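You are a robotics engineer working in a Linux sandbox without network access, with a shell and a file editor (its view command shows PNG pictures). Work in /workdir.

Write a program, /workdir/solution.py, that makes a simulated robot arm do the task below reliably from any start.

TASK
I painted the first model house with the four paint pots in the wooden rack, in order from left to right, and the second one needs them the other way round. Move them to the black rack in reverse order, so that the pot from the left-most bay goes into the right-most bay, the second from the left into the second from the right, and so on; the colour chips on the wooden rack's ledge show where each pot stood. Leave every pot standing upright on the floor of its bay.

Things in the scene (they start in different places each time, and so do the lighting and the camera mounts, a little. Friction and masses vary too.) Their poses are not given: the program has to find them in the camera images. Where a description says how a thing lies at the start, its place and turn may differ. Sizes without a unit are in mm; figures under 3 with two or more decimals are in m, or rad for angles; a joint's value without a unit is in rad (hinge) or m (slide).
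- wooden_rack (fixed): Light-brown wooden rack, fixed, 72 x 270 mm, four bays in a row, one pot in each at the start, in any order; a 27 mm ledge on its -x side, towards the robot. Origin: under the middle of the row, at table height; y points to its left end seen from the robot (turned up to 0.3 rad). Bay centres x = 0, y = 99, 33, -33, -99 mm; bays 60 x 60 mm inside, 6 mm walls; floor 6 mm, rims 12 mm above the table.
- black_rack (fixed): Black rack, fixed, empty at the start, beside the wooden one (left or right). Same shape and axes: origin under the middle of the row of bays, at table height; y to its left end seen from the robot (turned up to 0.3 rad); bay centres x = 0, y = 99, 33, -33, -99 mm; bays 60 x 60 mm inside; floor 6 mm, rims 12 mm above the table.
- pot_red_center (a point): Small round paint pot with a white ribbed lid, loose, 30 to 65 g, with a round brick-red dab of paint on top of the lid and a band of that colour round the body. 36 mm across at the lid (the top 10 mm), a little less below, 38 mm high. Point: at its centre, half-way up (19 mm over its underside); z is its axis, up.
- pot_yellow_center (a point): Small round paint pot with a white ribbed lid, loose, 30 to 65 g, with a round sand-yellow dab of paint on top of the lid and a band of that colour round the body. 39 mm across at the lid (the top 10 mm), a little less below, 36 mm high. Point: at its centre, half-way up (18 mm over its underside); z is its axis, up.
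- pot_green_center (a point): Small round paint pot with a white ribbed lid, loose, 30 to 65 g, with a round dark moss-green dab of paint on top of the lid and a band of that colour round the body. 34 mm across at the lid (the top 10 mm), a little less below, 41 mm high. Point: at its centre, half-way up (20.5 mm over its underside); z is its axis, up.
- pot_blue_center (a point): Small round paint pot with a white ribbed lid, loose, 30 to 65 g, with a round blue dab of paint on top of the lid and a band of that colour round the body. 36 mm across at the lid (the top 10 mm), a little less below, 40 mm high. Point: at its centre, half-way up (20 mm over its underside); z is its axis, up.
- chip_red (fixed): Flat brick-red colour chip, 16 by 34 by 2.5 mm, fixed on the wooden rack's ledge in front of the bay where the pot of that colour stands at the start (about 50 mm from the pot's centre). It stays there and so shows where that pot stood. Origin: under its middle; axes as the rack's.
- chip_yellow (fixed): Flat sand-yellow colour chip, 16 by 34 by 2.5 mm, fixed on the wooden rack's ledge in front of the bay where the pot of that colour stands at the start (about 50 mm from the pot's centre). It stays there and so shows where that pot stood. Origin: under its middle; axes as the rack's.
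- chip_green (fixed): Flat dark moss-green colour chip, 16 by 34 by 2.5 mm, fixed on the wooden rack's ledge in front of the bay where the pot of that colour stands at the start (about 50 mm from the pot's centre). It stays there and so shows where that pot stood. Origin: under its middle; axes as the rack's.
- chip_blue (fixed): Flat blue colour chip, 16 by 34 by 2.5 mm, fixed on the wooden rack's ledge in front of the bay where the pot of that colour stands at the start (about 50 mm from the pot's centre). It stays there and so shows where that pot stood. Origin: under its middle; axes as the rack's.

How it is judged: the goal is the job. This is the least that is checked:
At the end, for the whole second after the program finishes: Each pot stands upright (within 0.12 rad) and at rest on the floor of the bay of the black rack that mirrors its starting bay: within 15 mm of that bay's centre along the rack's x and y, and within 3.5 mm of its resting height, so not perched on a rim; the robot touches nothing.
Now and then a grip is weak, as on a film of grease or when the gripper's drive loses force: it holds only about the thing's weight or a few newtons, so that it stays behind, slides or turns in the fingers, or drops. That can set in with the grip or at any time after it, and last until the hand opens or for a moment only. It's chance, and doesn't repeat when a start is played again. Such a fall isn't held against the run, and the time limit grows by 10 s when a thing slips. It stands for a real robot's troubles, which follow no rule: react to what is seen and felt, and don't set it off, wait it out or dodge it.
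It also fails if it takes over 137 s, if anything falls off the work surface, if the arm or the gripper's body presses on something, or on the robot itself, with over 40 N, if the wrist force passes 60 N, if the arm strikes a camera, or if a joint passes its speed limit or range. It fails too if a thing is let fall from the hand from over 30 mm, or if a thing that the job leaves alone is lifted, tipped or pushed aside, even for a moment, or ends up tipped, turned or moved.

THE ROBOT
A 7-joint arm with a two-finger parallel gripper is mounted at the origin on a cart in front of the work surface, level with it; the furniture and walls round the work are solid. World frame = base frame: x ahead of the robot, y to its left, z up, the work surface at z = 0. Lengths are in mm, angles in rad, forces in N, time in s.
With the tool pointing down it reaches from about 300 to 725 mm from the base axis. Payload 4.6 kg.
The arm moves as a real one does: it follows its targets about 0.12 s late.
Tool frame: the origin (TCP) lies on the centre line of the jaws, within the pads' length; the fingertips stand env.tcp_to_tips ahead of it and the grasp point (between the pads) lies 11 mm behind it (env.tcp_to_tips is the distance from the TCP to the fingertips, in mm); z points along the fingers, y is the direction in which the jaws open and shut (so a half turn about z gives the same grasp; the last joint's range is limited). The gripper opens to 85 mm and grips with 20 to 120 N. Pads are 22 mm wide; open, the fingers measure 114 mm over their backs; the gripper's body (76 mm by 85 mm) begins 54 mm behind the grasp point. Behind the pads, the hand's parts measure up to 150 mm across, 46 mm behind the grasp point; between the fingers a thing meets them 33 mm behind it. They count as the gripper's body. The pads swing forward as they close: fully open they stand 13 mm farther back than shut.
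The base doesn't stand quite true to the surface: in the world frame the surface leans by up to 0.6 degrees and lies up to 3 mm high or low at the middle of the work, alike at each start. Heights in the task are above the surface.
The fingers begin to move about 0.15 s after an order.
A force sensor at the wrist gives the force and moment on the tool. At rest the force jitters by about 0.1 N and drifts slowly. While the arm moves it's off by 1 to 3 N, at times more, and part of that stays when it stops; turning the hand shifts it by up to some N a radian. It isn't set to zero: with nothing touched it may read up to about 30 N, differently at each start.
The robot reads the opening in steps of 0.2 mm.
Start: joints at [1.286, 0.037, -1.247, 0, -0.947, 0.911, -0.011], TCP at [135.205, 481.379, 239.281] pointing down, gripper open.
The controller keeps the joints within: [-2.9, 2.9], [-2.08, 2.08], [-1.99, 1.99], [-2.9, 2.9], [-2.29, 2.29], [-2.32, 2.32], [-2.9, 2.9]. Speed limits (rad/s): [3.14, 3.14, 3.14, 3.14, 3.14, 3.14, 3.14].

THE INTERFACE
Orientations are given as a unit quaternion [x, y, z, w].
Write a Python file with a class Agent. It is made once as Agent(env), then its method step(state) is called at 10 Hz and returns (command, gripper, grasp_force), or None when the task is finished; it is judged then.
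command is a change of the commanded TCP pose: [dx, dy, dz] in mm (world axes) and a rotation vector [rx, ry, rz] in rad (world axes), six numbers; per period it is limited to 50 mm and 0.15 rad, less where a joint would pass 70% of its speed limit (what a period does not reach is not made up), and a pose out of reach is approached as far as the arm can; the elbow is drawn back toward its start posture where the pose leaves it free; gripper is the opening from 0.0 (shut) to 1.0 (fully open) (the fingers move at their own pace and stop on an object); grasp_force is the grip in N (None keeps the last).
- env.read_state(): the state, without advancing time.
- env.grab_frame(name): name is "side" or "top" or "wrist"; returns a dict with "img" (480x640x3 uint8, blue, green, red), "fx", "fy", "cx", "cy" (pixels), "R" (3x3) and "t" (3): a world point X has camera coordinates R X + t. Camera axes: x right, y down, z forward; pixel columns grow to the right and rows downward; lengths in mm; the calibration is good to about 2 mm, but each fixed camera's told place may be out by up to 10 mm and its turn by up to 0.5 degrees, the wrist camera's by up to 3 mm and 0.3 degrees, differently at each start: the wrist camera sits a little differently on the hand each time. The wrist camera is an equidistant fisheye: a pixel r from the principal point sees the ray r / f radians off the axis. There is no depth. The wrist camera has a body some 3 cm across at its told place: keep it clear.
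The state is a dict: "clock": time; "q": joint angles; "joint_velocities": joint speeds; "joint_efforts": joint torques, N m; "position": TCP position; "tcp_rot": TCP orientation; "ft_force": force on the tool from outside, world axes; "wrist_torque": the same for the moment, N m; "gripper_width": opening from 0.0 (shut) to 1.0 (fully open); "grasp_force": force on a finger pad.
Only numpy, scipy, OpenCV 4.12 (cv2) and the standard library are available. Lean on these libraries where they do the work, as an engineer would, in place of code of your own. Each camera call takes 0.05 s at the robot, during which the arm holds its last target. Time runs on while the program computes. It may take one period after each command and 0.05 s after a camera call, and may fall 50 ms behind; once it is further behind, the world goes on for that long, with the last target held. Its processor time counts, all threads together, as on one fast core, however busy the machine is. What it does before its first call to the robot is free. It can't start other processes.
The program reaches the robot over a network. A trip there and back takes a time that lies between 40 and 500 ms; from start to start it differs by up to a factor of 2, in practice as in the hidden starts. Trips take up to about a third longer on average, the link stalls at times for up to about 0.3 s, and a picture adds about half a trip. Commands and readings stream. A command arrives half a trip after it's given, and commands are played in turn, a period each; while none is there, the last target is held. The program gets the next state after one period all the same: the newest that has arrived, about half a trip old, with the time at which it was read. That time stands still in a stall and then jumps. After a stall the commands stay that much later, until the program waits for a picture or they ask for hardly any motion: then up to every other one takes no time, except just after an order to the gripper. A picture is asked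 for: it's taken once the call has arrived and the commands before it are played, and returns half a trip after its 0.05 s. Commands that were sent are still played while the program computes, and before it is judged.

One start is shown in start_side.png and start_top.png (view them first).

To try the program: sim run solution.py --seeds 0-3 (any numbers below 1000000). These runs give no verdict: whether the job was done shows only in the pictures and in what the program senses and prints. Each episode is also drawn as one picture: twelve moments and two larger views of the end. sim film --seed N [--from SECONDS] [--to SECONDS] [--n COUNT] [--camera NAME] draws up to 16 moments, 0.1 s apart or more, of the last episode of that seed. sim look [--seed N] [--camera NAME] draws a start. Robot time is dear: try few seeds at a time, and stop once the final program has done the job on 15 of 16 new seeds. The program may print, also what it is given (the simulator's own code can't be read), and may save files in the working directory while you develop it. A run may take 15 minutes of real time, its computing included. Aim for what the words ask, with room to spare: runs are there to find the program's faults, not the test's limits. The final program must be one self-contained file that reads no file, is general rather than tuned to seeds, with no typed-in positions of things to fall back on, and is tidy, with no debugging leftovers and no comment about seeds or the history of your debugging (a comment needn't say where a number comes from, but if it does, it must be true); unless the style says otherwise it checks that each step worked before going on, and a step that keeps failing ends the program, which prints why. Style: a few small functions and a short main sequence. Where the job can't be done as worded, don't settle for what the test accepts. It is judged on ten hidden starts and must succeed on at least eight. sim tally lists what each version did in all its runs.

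View /workdir/start_side.png

View /workdir/start_top.png

```bash
cd /workdir; ls -la; sim --help; sim run --help; sim look --help; sim film --help; nproc; python3 -c "import cv2,scipy;print(cv2.__version__,scipy.__version__)"
```

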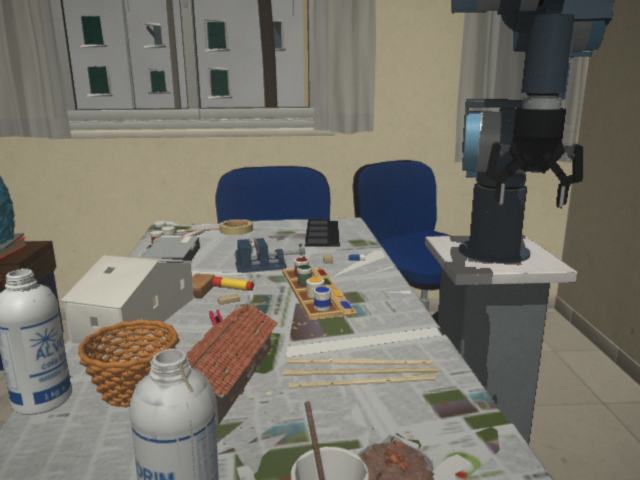

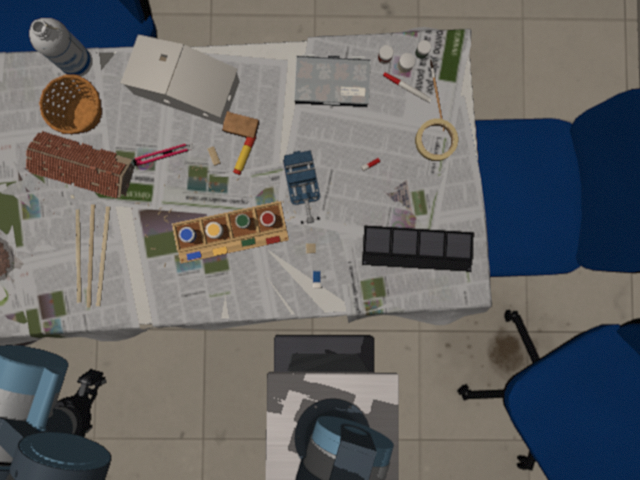

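```text
total 828
drwxr-xr-x  3 agent agent   4096 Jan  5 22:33 .
drwxr-xr-x 23 root  root    4096 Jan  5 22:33 ..
drwxr-xr-x  2 agent agent   4096 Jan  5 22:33 pics
-rw-r--r--  1 agent agent 416838 Jan  1  1970 start_side.png
-rw-r--r--  1 agent agent 414699 Jan  1  1970 start_top.png
usage: sim [-h] {run,look,film,tally} ...

positional arguments:
  {run,look,film,tally}

options:
  -h, --help            show this help message and exit
usage: sim run [-h] [--seeds SEEDS] [--film] program

positional arguments:
  program

options:
  -h, --help     show this help message and exit
  --seeds SEEDS
  --film
usage: sim look [-h] [--seed SEED] [--camera CAMERA]

options:
  -h, --help       show this help message and exit
  --seed SEED
  --camera CAMERA
usage: sim film [-h] [--seed SEED] [--from START] [--to STOP] [--n N]
                [--camera CAMERA]

options:
  -h, --help       show this help message and exit
  --seed SEED
  --from START
  --to STOP
  --n N
  --camera CAMERA
4
4.12.0 1.16.1
```

```bash
cd /workdir; for s in 0 1 2 3 4 5 6 7; do sim look --seed $s --camera top; done; sim look --seed 0 --camera wrist; ls pics; sim tally
```

```text
picture: /workdir/pics/look_1.png
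picture: /workdir/pics/look_2.png
picture: /workdir/pics/look_3.png
picture: /workdir/pics/look_4.png
picture: /workdir/pics/look_5.png
picture: /workdir/pics/look_6.png
picture: /workdir/pics/look_7.png
picture: /workdir/pics/look_8.png
picture: /workdir/pics/look_9.png
look_1.png
look_2.png
look_3.png
look_4.png
look_5.png
look_6.png
look_7.png
look_8.png
look_9.png
no runs yet
```

```bash
cd /workdir; python3 -c "
import cv2,numpy as np
I=[cv2.imread(f'pics/look_{i}.png') for i in range(1,10)]
print([i.shape for i in I])
cv2.imwrite('m.png',np.vstack([np.hstack(I[k:k+3]) for k in (0,3,6)]))"
```

View /workdir/m.png

```text
[(480, 640, 3), (480, 640, 3), (480, 640, 3), (480, 640, 3), (480, 640, 3), (480, 640, 3), (480, 640, 3), (480, 640, 3), (480, 640, 3)]
```

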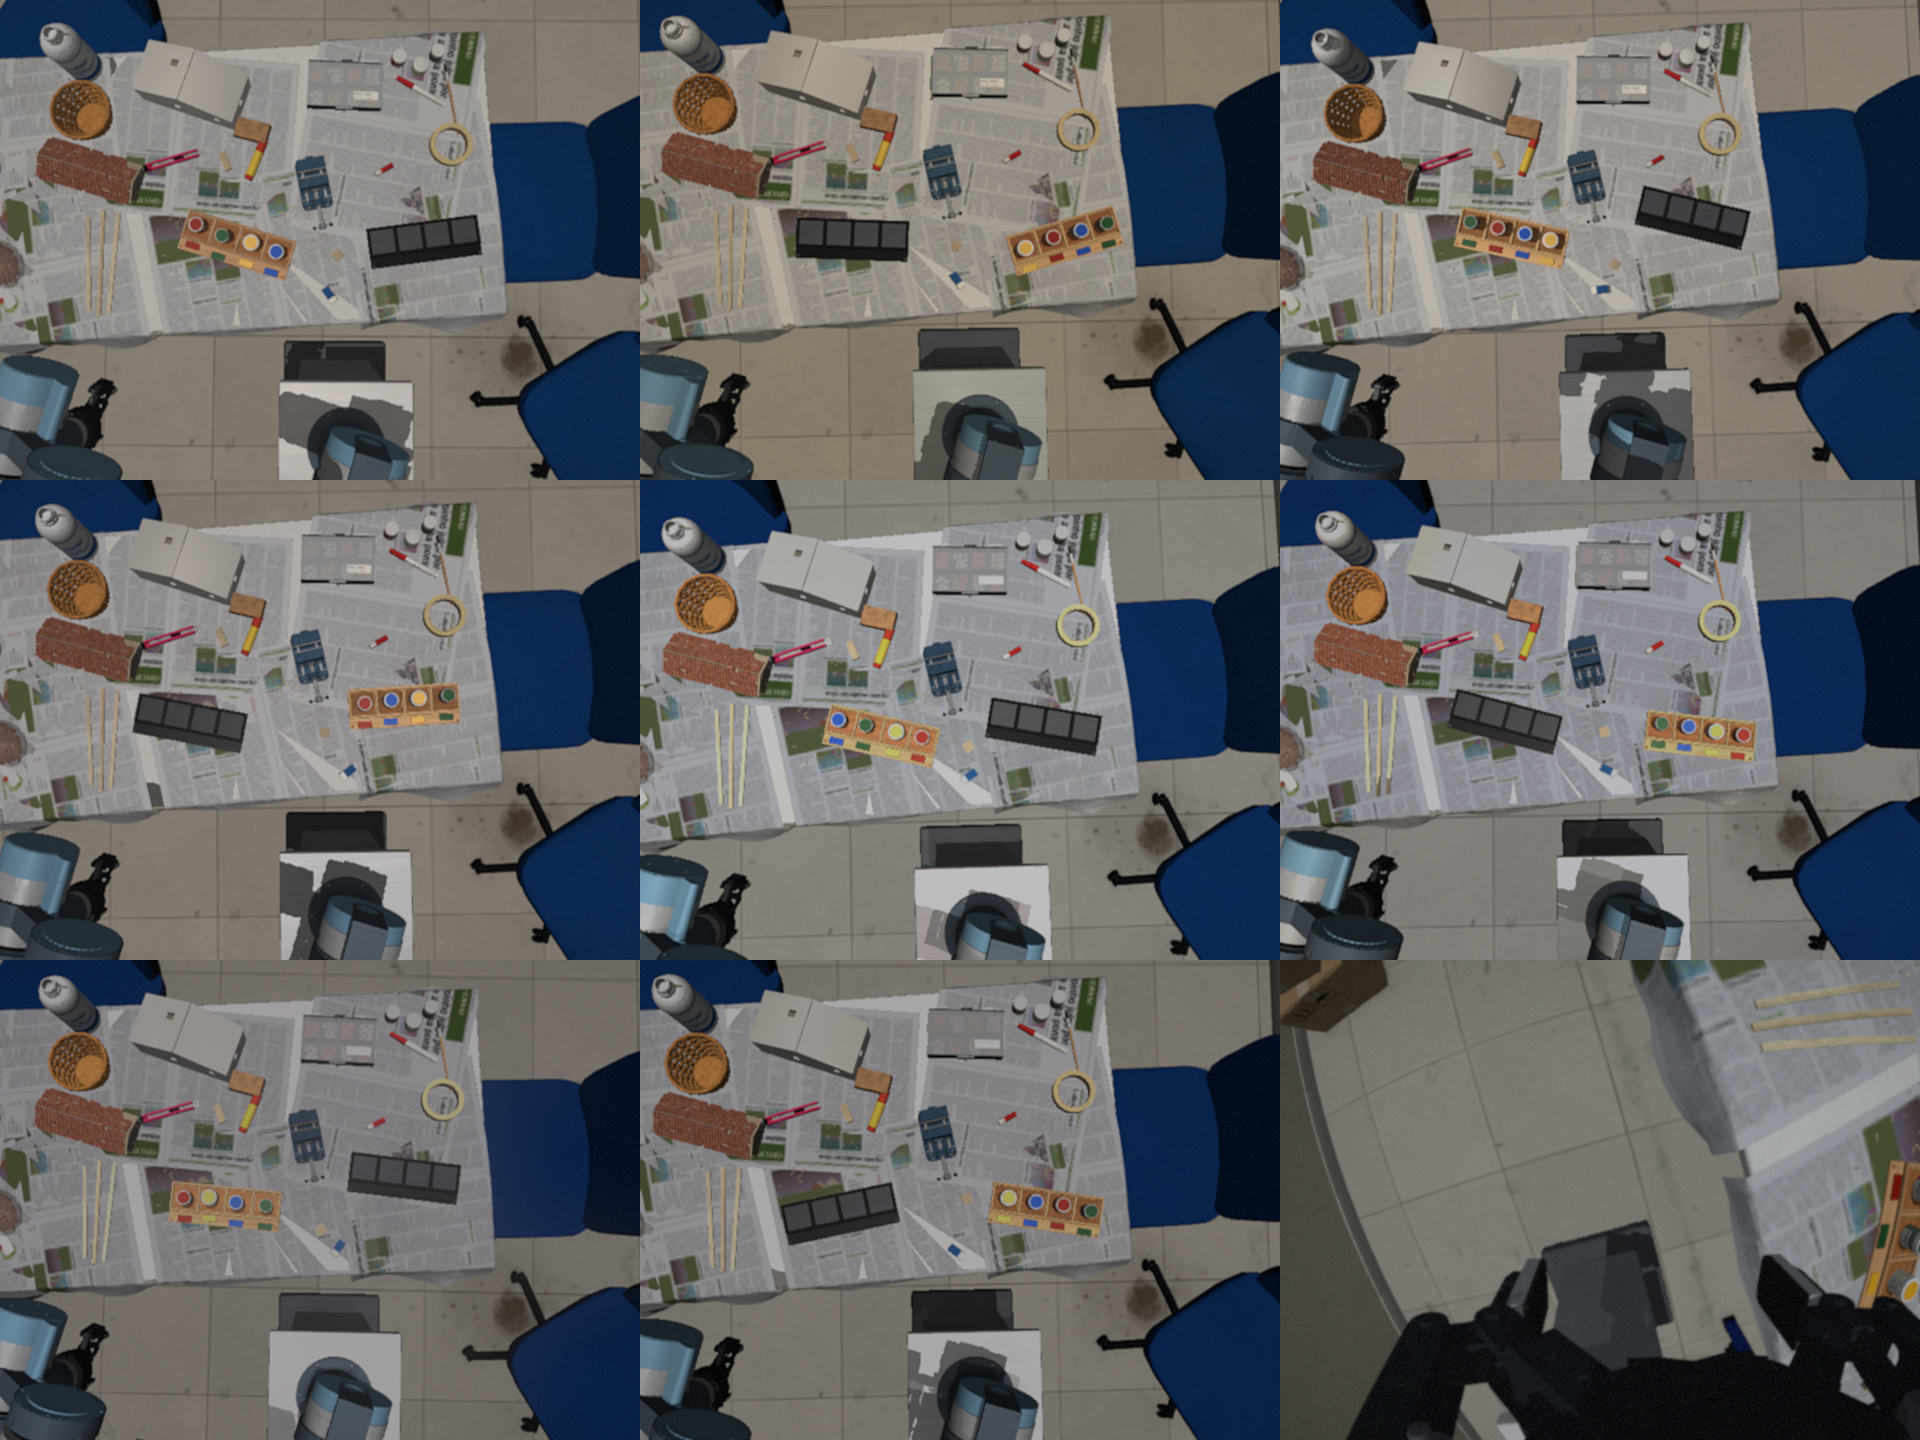

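```bash
cd /workdir; mkdir -p d; cat > probe.py <<'E'
import numpy as np,pickle,time
from scipy.spatial.transform import Rotation as Ro
np.set_printoptions(precision=3,suppress=True)
class Agent:
    def __init__(s,env): s.env=env
    def step(s,st):
        print(st, s.env.tcp_to_tips, [a for a in dir(s.env) if a[0]!='_'])
        T=Ro.from_quat(st['tcp_rot']).as_matrix(); print(T)
        F={}
        for n in('top','side','wrist'):
            f=F[n]=s.env.grab_frame(n); R=np.array(f['R']);c=-R.T@f['t']
            print(n,{k:v for k,v in f.items() if k!='img'},c)
        print(T.T@(c-st['position']), T.T@R.T, s.env.read_state()['clock'])
        pickle.dump(F,open('d/p0.pkl','wb'))
        return None
E
sim run probe.py --seeds 0
```

```text
seed 0: ran (1.85 s)
  peaks (forces smoothed over 0.04 s; joint_speed as a share of its limit): {'wrist_N': 0.04, 'joint_speed': 0.0}
  printed:
    {'clock': 0.0, 'q': array([ 1.286,  0.037, -1.247,  0.   , -0.947,  0.911, -0.011]), 'joint_velocities': array([-0.001, -0.002, -0.   , -0.   ,  0.001,  0.003,  0.   ]), 'joint_efforts': array([ -0.114, -56.041,  52.671,  -2.465,   7.039,   0.028,   0.032]), 'position': array([135.163, 481.299, 239.167]), 'tcp_rot': array([ 0.797,  0.604, -0.   ,  0.   ]), 'ft_force': array([ 2.509,  4.539, -7.585]), 'wrist_torque': array([ 0.113, -0.15 , -0.054]), 'grasp_force': 0.0, 'gripper_width': 0.9991686182669789} 8.0 ['MotionError', 'grab_frame', 'read_state', 'tcp_to_tips']
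    [[ 0.27   0.963 -0.   ]
     [ 0.963 -0.27  -0.   ]
     [-0.    -0.    -1.   ]]
    top {'fx': 564.4554579719322, 'fy': 564.4554579719322, 'cx': 312.21536179202104, 'cy': 239.97084923011687, 'R': array([[-0.   , -1.   , -0.005],
           [-0.998,  0.   , -0.06 ],
           [ 0.06 ,  0.005, -0.998]]), 't': array([  82.915,  491.555, 1335.463])} [ 410.775   75.634 1362.903]
    side {'fx': 527.6161733548511, 'fy': 527.6161733548511, 'cx': 318.73897258620843, 'cy': 239.24070392273958, 'R': array([[-0.999,  0.034, -0.009],
           [ 0.019,  0.292, -0.956],
           [-0.03 , -0.956, -0.292]]), 't': array([ 469.088,   17.996, 1412.029])} [ 511.041 1328.45   433.88 ]
    wrist {'fx': 371.64829954431775, 'fy': 371.64829954431775, 'cx': 324.08194665125626, 'cy': 239.24904645016, 'R': array([[ 0.963, -0.271, -0.001],
           [-0.262, -0.93 ,  0.258],
           [-0.071, -0.248, -0.966]]), 't': array([ 20.019, 449.852, 506.026])} [134.405 549.167 373.069]
    [  65.093  -19.097 -133.92 ] [[-0.001 -0.966 -0.257]
     [ 1.    -0.    -0.001]
     [ 0.001 -0.257  0.966]] 0.5083
1 run
```

```bash
cd /workdir; cat > base.py <<'E'
import cv2, pickle
import numpy as np
from scipy.spatial.transform import Rotation
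cv2.setNumThreads(1)
def project(frame, points):
    p = points @ np.asarray(frame["R"]).T + frame["t"]
    if frame["fisheye"]:
        r = np.hypot(p[..., 0], p[..., 1]) + 1e-9
        s = np.arctan2(r, p[..., 2]) / r
    else:
        s = 1 / p[..., 2]
    return np.stack([frame["cx"] + frame["fx"] * s * p[..., 0], frame["cy"] + frame["fy"] * s * p[..., 1]], -1).astype(np.float32)
def plan_view(frame, centre, half, z, step):
    x, y = (c + np.arange(-h, h + step, step) for c, h in zip(centre, half))
    grid = np.stack(np.broadcast_arrays(x[:, None], y[None], z), -1)
    return cv2.remap(frame["img"], project(frame, grid), None, cv2.INTER_LINEAR, borderValue=(128,)*3), grid
def rack(frame,kind):
    v,g=plan_view(frame,(500,0),(250,520),12,4.)
    h,s,val=cv2.split(cv2.cvtColor(v,cv2.COLOR_BGR2HSV))
    m=((val<0.6*np.median(val))&(s<90)) if kind=='black' else ((h>5)&(h<28)&(s>90))
    best=(-1,)
    for a in np.arange(-.36,.37,.03):
        u=np.arange(-25,26)[:,None]*4.;w=np.arange(-44,45)[None]*4.
        x=u*np.cos(a)+w*np.sin(a);y=-u*np.sin(a)+w*np.cos(a)
        t=((x>-63)&(x<36)&(abs(y)<135)).astype(np.float32)
        _,sc,_,(j,i)=cv2.minMaxLoc(cv2.matchTemplate(m.astype(np.float32),t,cv2.TM_CCOEFF_NORMED))
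        if sc>best[0]:best=(sc,g[i+25,j+44,:2],a)
    return best
def down(yaw): return Rotation.from_euler('xz',[np.pi,yaw])
class Agent:
    def __init__(s,env): s.env=env; s.g=s.main(); s.F=[]
    def step(s,st):
        s.st=st; return next(s.g,None)
    def look(s,n):
        f=dict(s.env.grab_frame(n),fisheye=n=='wrist',name=n,st=s.st); s.F.append(f); return f
    def move(s,p,R,T):
        d=np.r_[np.array(p)-s.p,(R*s.R.inv()).as_rotvec()]; s.p=np.array(p,float); s.R=R
        u=np.linspace(0,1,int(T*10)+1)
        for k in np.diff(3*u*u-2*u**3): yield d*k,s.o,25
        for i in range(10):
            yield np.zeros(6),s.o,25
            if i%3==0:print(round(s.st['clock'],2),(s.st['position']-s.p).round(2),s.st['ft_force'].round(1),round(s.st['gripper_width']*85,1),round(s.st['grasp_force'],1),s.st['q'].round(2))
    def main(s):
        s.p=s.st['position'];s.R=Rotation.from_quat(s.st['tcp_rot']);s.o=1.
        f=s.look('top');s.look('side');W=rack(f,'wood');B=rack(f,'black');print(W,B)
        for r in (B,W):
            R=down(r[2]+np.pi/2)
            yield from s.move(np.r_[r[1],230]+R.apply([-20,0,0]),R,2.5); s.look('wrist')
        P=np.r_[W[1],0]+R.apply([33,0,0])
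        yield from s.move(P+[0,0,100],R,1.5); s.look('wrist');s.look('top');s.look('side')
        s.o=.7
        yield from s.move(P+[0,0,70],R,1); s.look('wrist')
        s.o=.9
        yield from s.move(P+[0,0,29],R,1); s.look('wrist')
        s.o=0
        yield from s.move(P+[0,0,29],R,.3); s.look('wrist');s.look('side')
        yield from s.move(P+[0,0,90],R,1); s.look('wrist')
        yield from s.move(P+[0,0,31],R,1)
        for i in range(22):
            yield np.r_[0,0,-.5*(i<12),0,0,0],0,25
            print(round(s.st['clock'],2),s.st['position'].round(2),s.st['ft_force'].round(1))
        s.look('wrist')
        pickle.dump(s.F,open('d/e0.pkl','wb'))
E
python3 -c "
from base import *
F=pickle.load(open('d/p0.pkl','rb'))
for i in range(1,9):
    f=dict(F['top'],img=cv2.imread(f'pics/look_{i}.png'),fisheye=False);print(rack(f,'wood'),rack(f,'black'))
"; sim run base.py --seeds 0
python3 -c "
import pickle,cv2,numpy as np
I=[f['img'] for f in pickle.load(open('d/e0.pkl','rb'))][1:];print(len(I))
cv2.imwrite('m.png',np.vstack([np.hstack(I[k:k+3]) for k in (0,3,6,9)]))"
```

View /workdir/m.png

```text
(0.7915818691253662, array([494., 260.]), np.float64(-0.29999999999999993)) (0.9630609154701233, array([ 502., -184.]), np.float64(0.12000000000000044))
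(0.7979975342750549, array([ 506., -184.]), np.float64(0.3000000000000006)) (0.9030444025993347, array([506., 324.]), np.float64(-0.029999999999999694))
(0.7923309206962585, array([510., 272.]), np.float64(-0.20999999999999985)) (0.951475977897644, array([ 562., -156.]), np.float64(-0.23999999999999988))
(0.7674160599708557, array([ 542., -136.]), np.float64(0.060000000000000386)) (0.7784848809242249, array([494., 344.]), np.float64(-0.20999999999999985))
(0.7434549331665039, array([470., 252.]), np.float64(-0.20999999999999985)) (0.9573383927345276, array([ 490., -136.]), np.float64(-0.17999999999999983))
(0.7187401056289673, array([ 466., -180.]), np.float64(-0.11999999999999977)) (0.800732433795929, array([498., 292.]), np.float64(-0.23999999999999988))
(0.7303295731544495, array([490., 292.]), np.float64(-0.11999999999999977)) (0.7592332363128662, array([ 558., -140.]), np.float64(-0.11999999999999977))
(0.7546636462211609, array([ 482., -144.]), np.float64(-0.1499999999999998)) (0.8124566078186035, array([478., 344.]), np.float64(0.1800000000000005))
seed 0: ran (24.72 s)
  peaks (forces smoothed over 0.04 s; joint_speed as a share of its limit): {'wrist_N': 51.05, 'joint_speed': 0.49}
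  printed:
    (0.7922871112823486, array([494., 260.]), np.float64(-0.29999999999999993)) (0.9620974659919739, array([ 502., -184.]), np.float64(0.12000000000000044))
    2.92 [-3.47  5.38  0.  ] [ 3.1  4.2 -8. ] 84.9 0.0 [-0.39  0.16 -1.15  0.   -0.88  0.95 -2.07]
    3.22 [-0.23  0.27  0.23] [ 2.6  4.7 -7.7] 84.9 0.0 [-0.39  0.17 -1.14  0.   -0.88  0.96 -2.09]
    3.52 [-0.01  0.08  0.15] [ 2.5  4.8 -8. ] 84.9 0.0 [-0.39  0.17 -1.14  0.   -0.88  0.96 -2.09]
    3.83 [0.02 0.08 0.17] [ 1.9  4.7 -7.9] 84.9 0.0 [-0.39  0.17 -1.14  0.   -0.88  0.96 -2.09]
    6.62 [-0.2  -3.36 -0.06] [ 2.3  5.3 -7.6] 84.9 0.0 [ 0.44  0.17 -1.14  0.   -0.88  0.95 -0.83]
    6.92 [-0.02 -0.07  0.11] [ 2.1  4.8 -7.8] 84.9 0.0 [ 0.45  0.17 -1.14  0.   -0.88  0.96 -0.82]
    7.22 [0.01 0.07 0.09] [ 2.1  4.8 -7.8] 84.9 0.0 [ 0.45  0.17 -1.14  0.   -0.87  0.96 -0.82]
    7.52 [0.   0.14 0.11] [ 2.3  4.8 -7.9] 84.9 0.0 [ 0.45  0.17 -1.14  0.   -0.87  0.96 -0.82]
    9.31 [-0.33 -0.97  2.71] [ 2.5  4.3 -7.9] 84.9 0.0 [ 0.51  0.31 -1.25  0.   -0.78  0.79 -0.76]
    9.6 [0.13 0.02 0.29] [ 2.5  4.5 -7.6] 84.9 0.0 [ 0.51  0.32 -1.25  0.   -0.78  0.79 -0.76]
    9.91 [0.17 0.1  0.12] [ 2.3  4.3 -7.7] 84.9 0.0 [ 0.51  0.32 -1.25  0.   -0.78  0.79 -0.76]
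    10.21 [0.2  0.16 0.05] [ 2.5  4.5 -7.8] 84.9 0.0 [ 0.51  0.32 -1.25  0.   -0.78  0.79 -0.76]
    11.85 [0.   0.03 1.47] [ 2.4  4.4 -7.7] 59.6 0.0 [ 0.51  0.34 -1.29  0.   -0.76  0.75 -0.76]
    12.16 [0.1  0.05 0.15] [ 2.7  4.9 -7.8] 59.6 0.0 [ 0.51  0.34 -1.29  0.   -0.76  0.75 -0.76]
    12.45 [0.14 0.04 0.11] [ 2.6  4.6 -7.6] 59.6 0.0 [ 0.51  0.34 -1.29  0.   -0.76  0.75 -0.76]
    12.76 [0.19 0.11 0.13] [ 2.8  4.6 -7.6] 59.6 0.0 [ 0.51  0.34 -1.29  0.   -0.76  0.75 -0.76]
    14.04 [-0.06  0.05  1.81] [ 2.2  5.2 -7.7] 76.4 0.0 [ 0.51  0.37 -1.34  0.   -0.74  0.69 -0.76]
    14.33 [0.06 0.13 0.23] [ 2.3  4.9 -7.5] 76.4 0.0 [ 0.51  0.37 -1.34  0.   -0.74  0.69 -0.76]
    14.63 [0.11 0.14 0.14] [ 2.2  4.5 -7.5] 76.4 0.0 [ 0.51  0.37 -1.34  0.   -0.74  0.69 -0.76]
    14.94 [0.11 0.11 0.09] [ 2.2  4.5 -7.5] 76.4 0.0 [ 0.51  0.37 -1.34  0.   -0.74  0.69 -0.76]
    15.53 [0.15 0.12 0.09] [ 2.2  4.7 -7.6] 55.3 0.0 [ 0.51  0.37 -1.34  0.   -0.74  0.69 -0.76]
    15.83 [0.14 0.19 0.14] [1.6 3.9 4. ] 32.8 24.1 [ 0.51  0.37 -1.34  0.   -0.74  0.69 -0.76]
    16.13 [0.19 0.17 0.14] [1.5 3.7 4. ] 32.8 24.1 [ 0.51  0.37 -1.34  0.   -0.74  0.69 -0.76]
    16.4 [0.16 0.15 0.15] [1.9 3.8 3.9] 32.8 24.1 [ 0.51  0.37 -1.34  0.   -0.74  0.69 -0.76]
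    17.91 [ 0.17  0.18 -2.42] [ 2.5  4.9 -8.3] 32.8 24.9 [ 0.51  0.33 -1.27  0.   -0.77  0.77 -0.76]
    18.21 [-0.02  0.07 -0.05] [ 2.4  4.8 -8.2] 32.8 24.9 [ 0.51  0.33 -1.27  0.   -0.78  0.77 -0.76]
    18.51 [-0.03  0.04  0.03] [ 2.6  4.8 -7.9] 32.8 24.9 [ 0.51  0.33 -1.27  0.   -0.78  0.77 -0.76]
    18.81 [-0.    0.09  0.09] [ 2.9  4.6 -7.8] 32.8 24.9 [ 0.51  0.33 -1.27  0.   -0.77  0.77 -0.76]
    20.09 [-0.1   0.06  2.54] [ 2.7  4.9 -8.3] 32.8 24.9 [ 0.51  0.37 -1.34  0.   -0.74  0.7  -0.76]
    20.39 [0.07 0.13 0.27] [ 2.5  4.6 -7.8] 32.8 24.9 [ 0.51  0.37 -1.34  0.   -0.74  0.69 -0.76]
    20.69 [0.07 0.08 0.14] [ 2.7  4.6 -7.7] 32.8 24.9 [ 0.51  0.37 -1.34  0.   -0.74  0.69 -0.76]
    20.99 [0.03 0.11 0.11] [ 2.5  4.8 -8.1] 32.8 24.9 [ 0.51  0.37 -1.34  0.   -0.74  0.69 -0.76]
    21.09 [503.81 291.63  31.12] [ 2.7  4.7 -8.1]
    21.19 [503.81 291.62  31.03] [ 2.8  4.6 -7.9]
    21.28 [503.8  291.6   30.66] [ 2.5  5.2 -7.9]
    21.39 [503.77 291.65  30.1 ] [ 2.4  4.8 -7.7]
    21.49 [503.81 291.62  29.66] [ 2.3  5.1 -8.1]
    21.59 [503.81 291.66  29.23] [ 1.4  4.  -2.5]
    21.69 [504.   291.73  29.14] [0.4 3.9 2.6]
    21.79 [504.17 291.9   29.09] [-0.6  3.4  8.8]
    21.89 [504.4  291.96  29.04] [-2.   2.5 14.5]
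    21.99 [504.63 292.09  28.98] [-2.9  1.8 20.8]
    22.09 [504.79 292.21  28.92] [-4.2  1.3 26.9]
    22.19 [505.   292.32  28.85] [-5.1  0.8 32.6]
    22.29 [505.2  292.47  28.83] [-6.5 -0.1 38.4]
    22.39 [505.48 292.56  28.82] [-7.  -0.5 41.4]
    22.48 [505.52 292.58  28.84] [-7.  -0.6 42. ]
    22.59 [505.41 292.55  28.76] [-6.9 -0.3 42.2]
    22.69 [505.45 292.58  28.8 ] [-7.1 -0.3 42. ]
    22.78 [505.48 292.6   28.81] [-6.9 -0.4 41.9]
    22.89 [505.48 292.59  28.8 ] [-6.9 -0.3 42.2]
    22.98 [505.47 292.62  28.82] [-7.  -0.4 42. ]
    23.09 [505.42 292.6   28.75] [-6.9 -0.4 42. ]
    23.19 [505.45 292.58  28.77] [-7.  -0.5 42.3]
seed 0 drawn, picture: /workdir/pics/film_2_0.png
1 run
12
```

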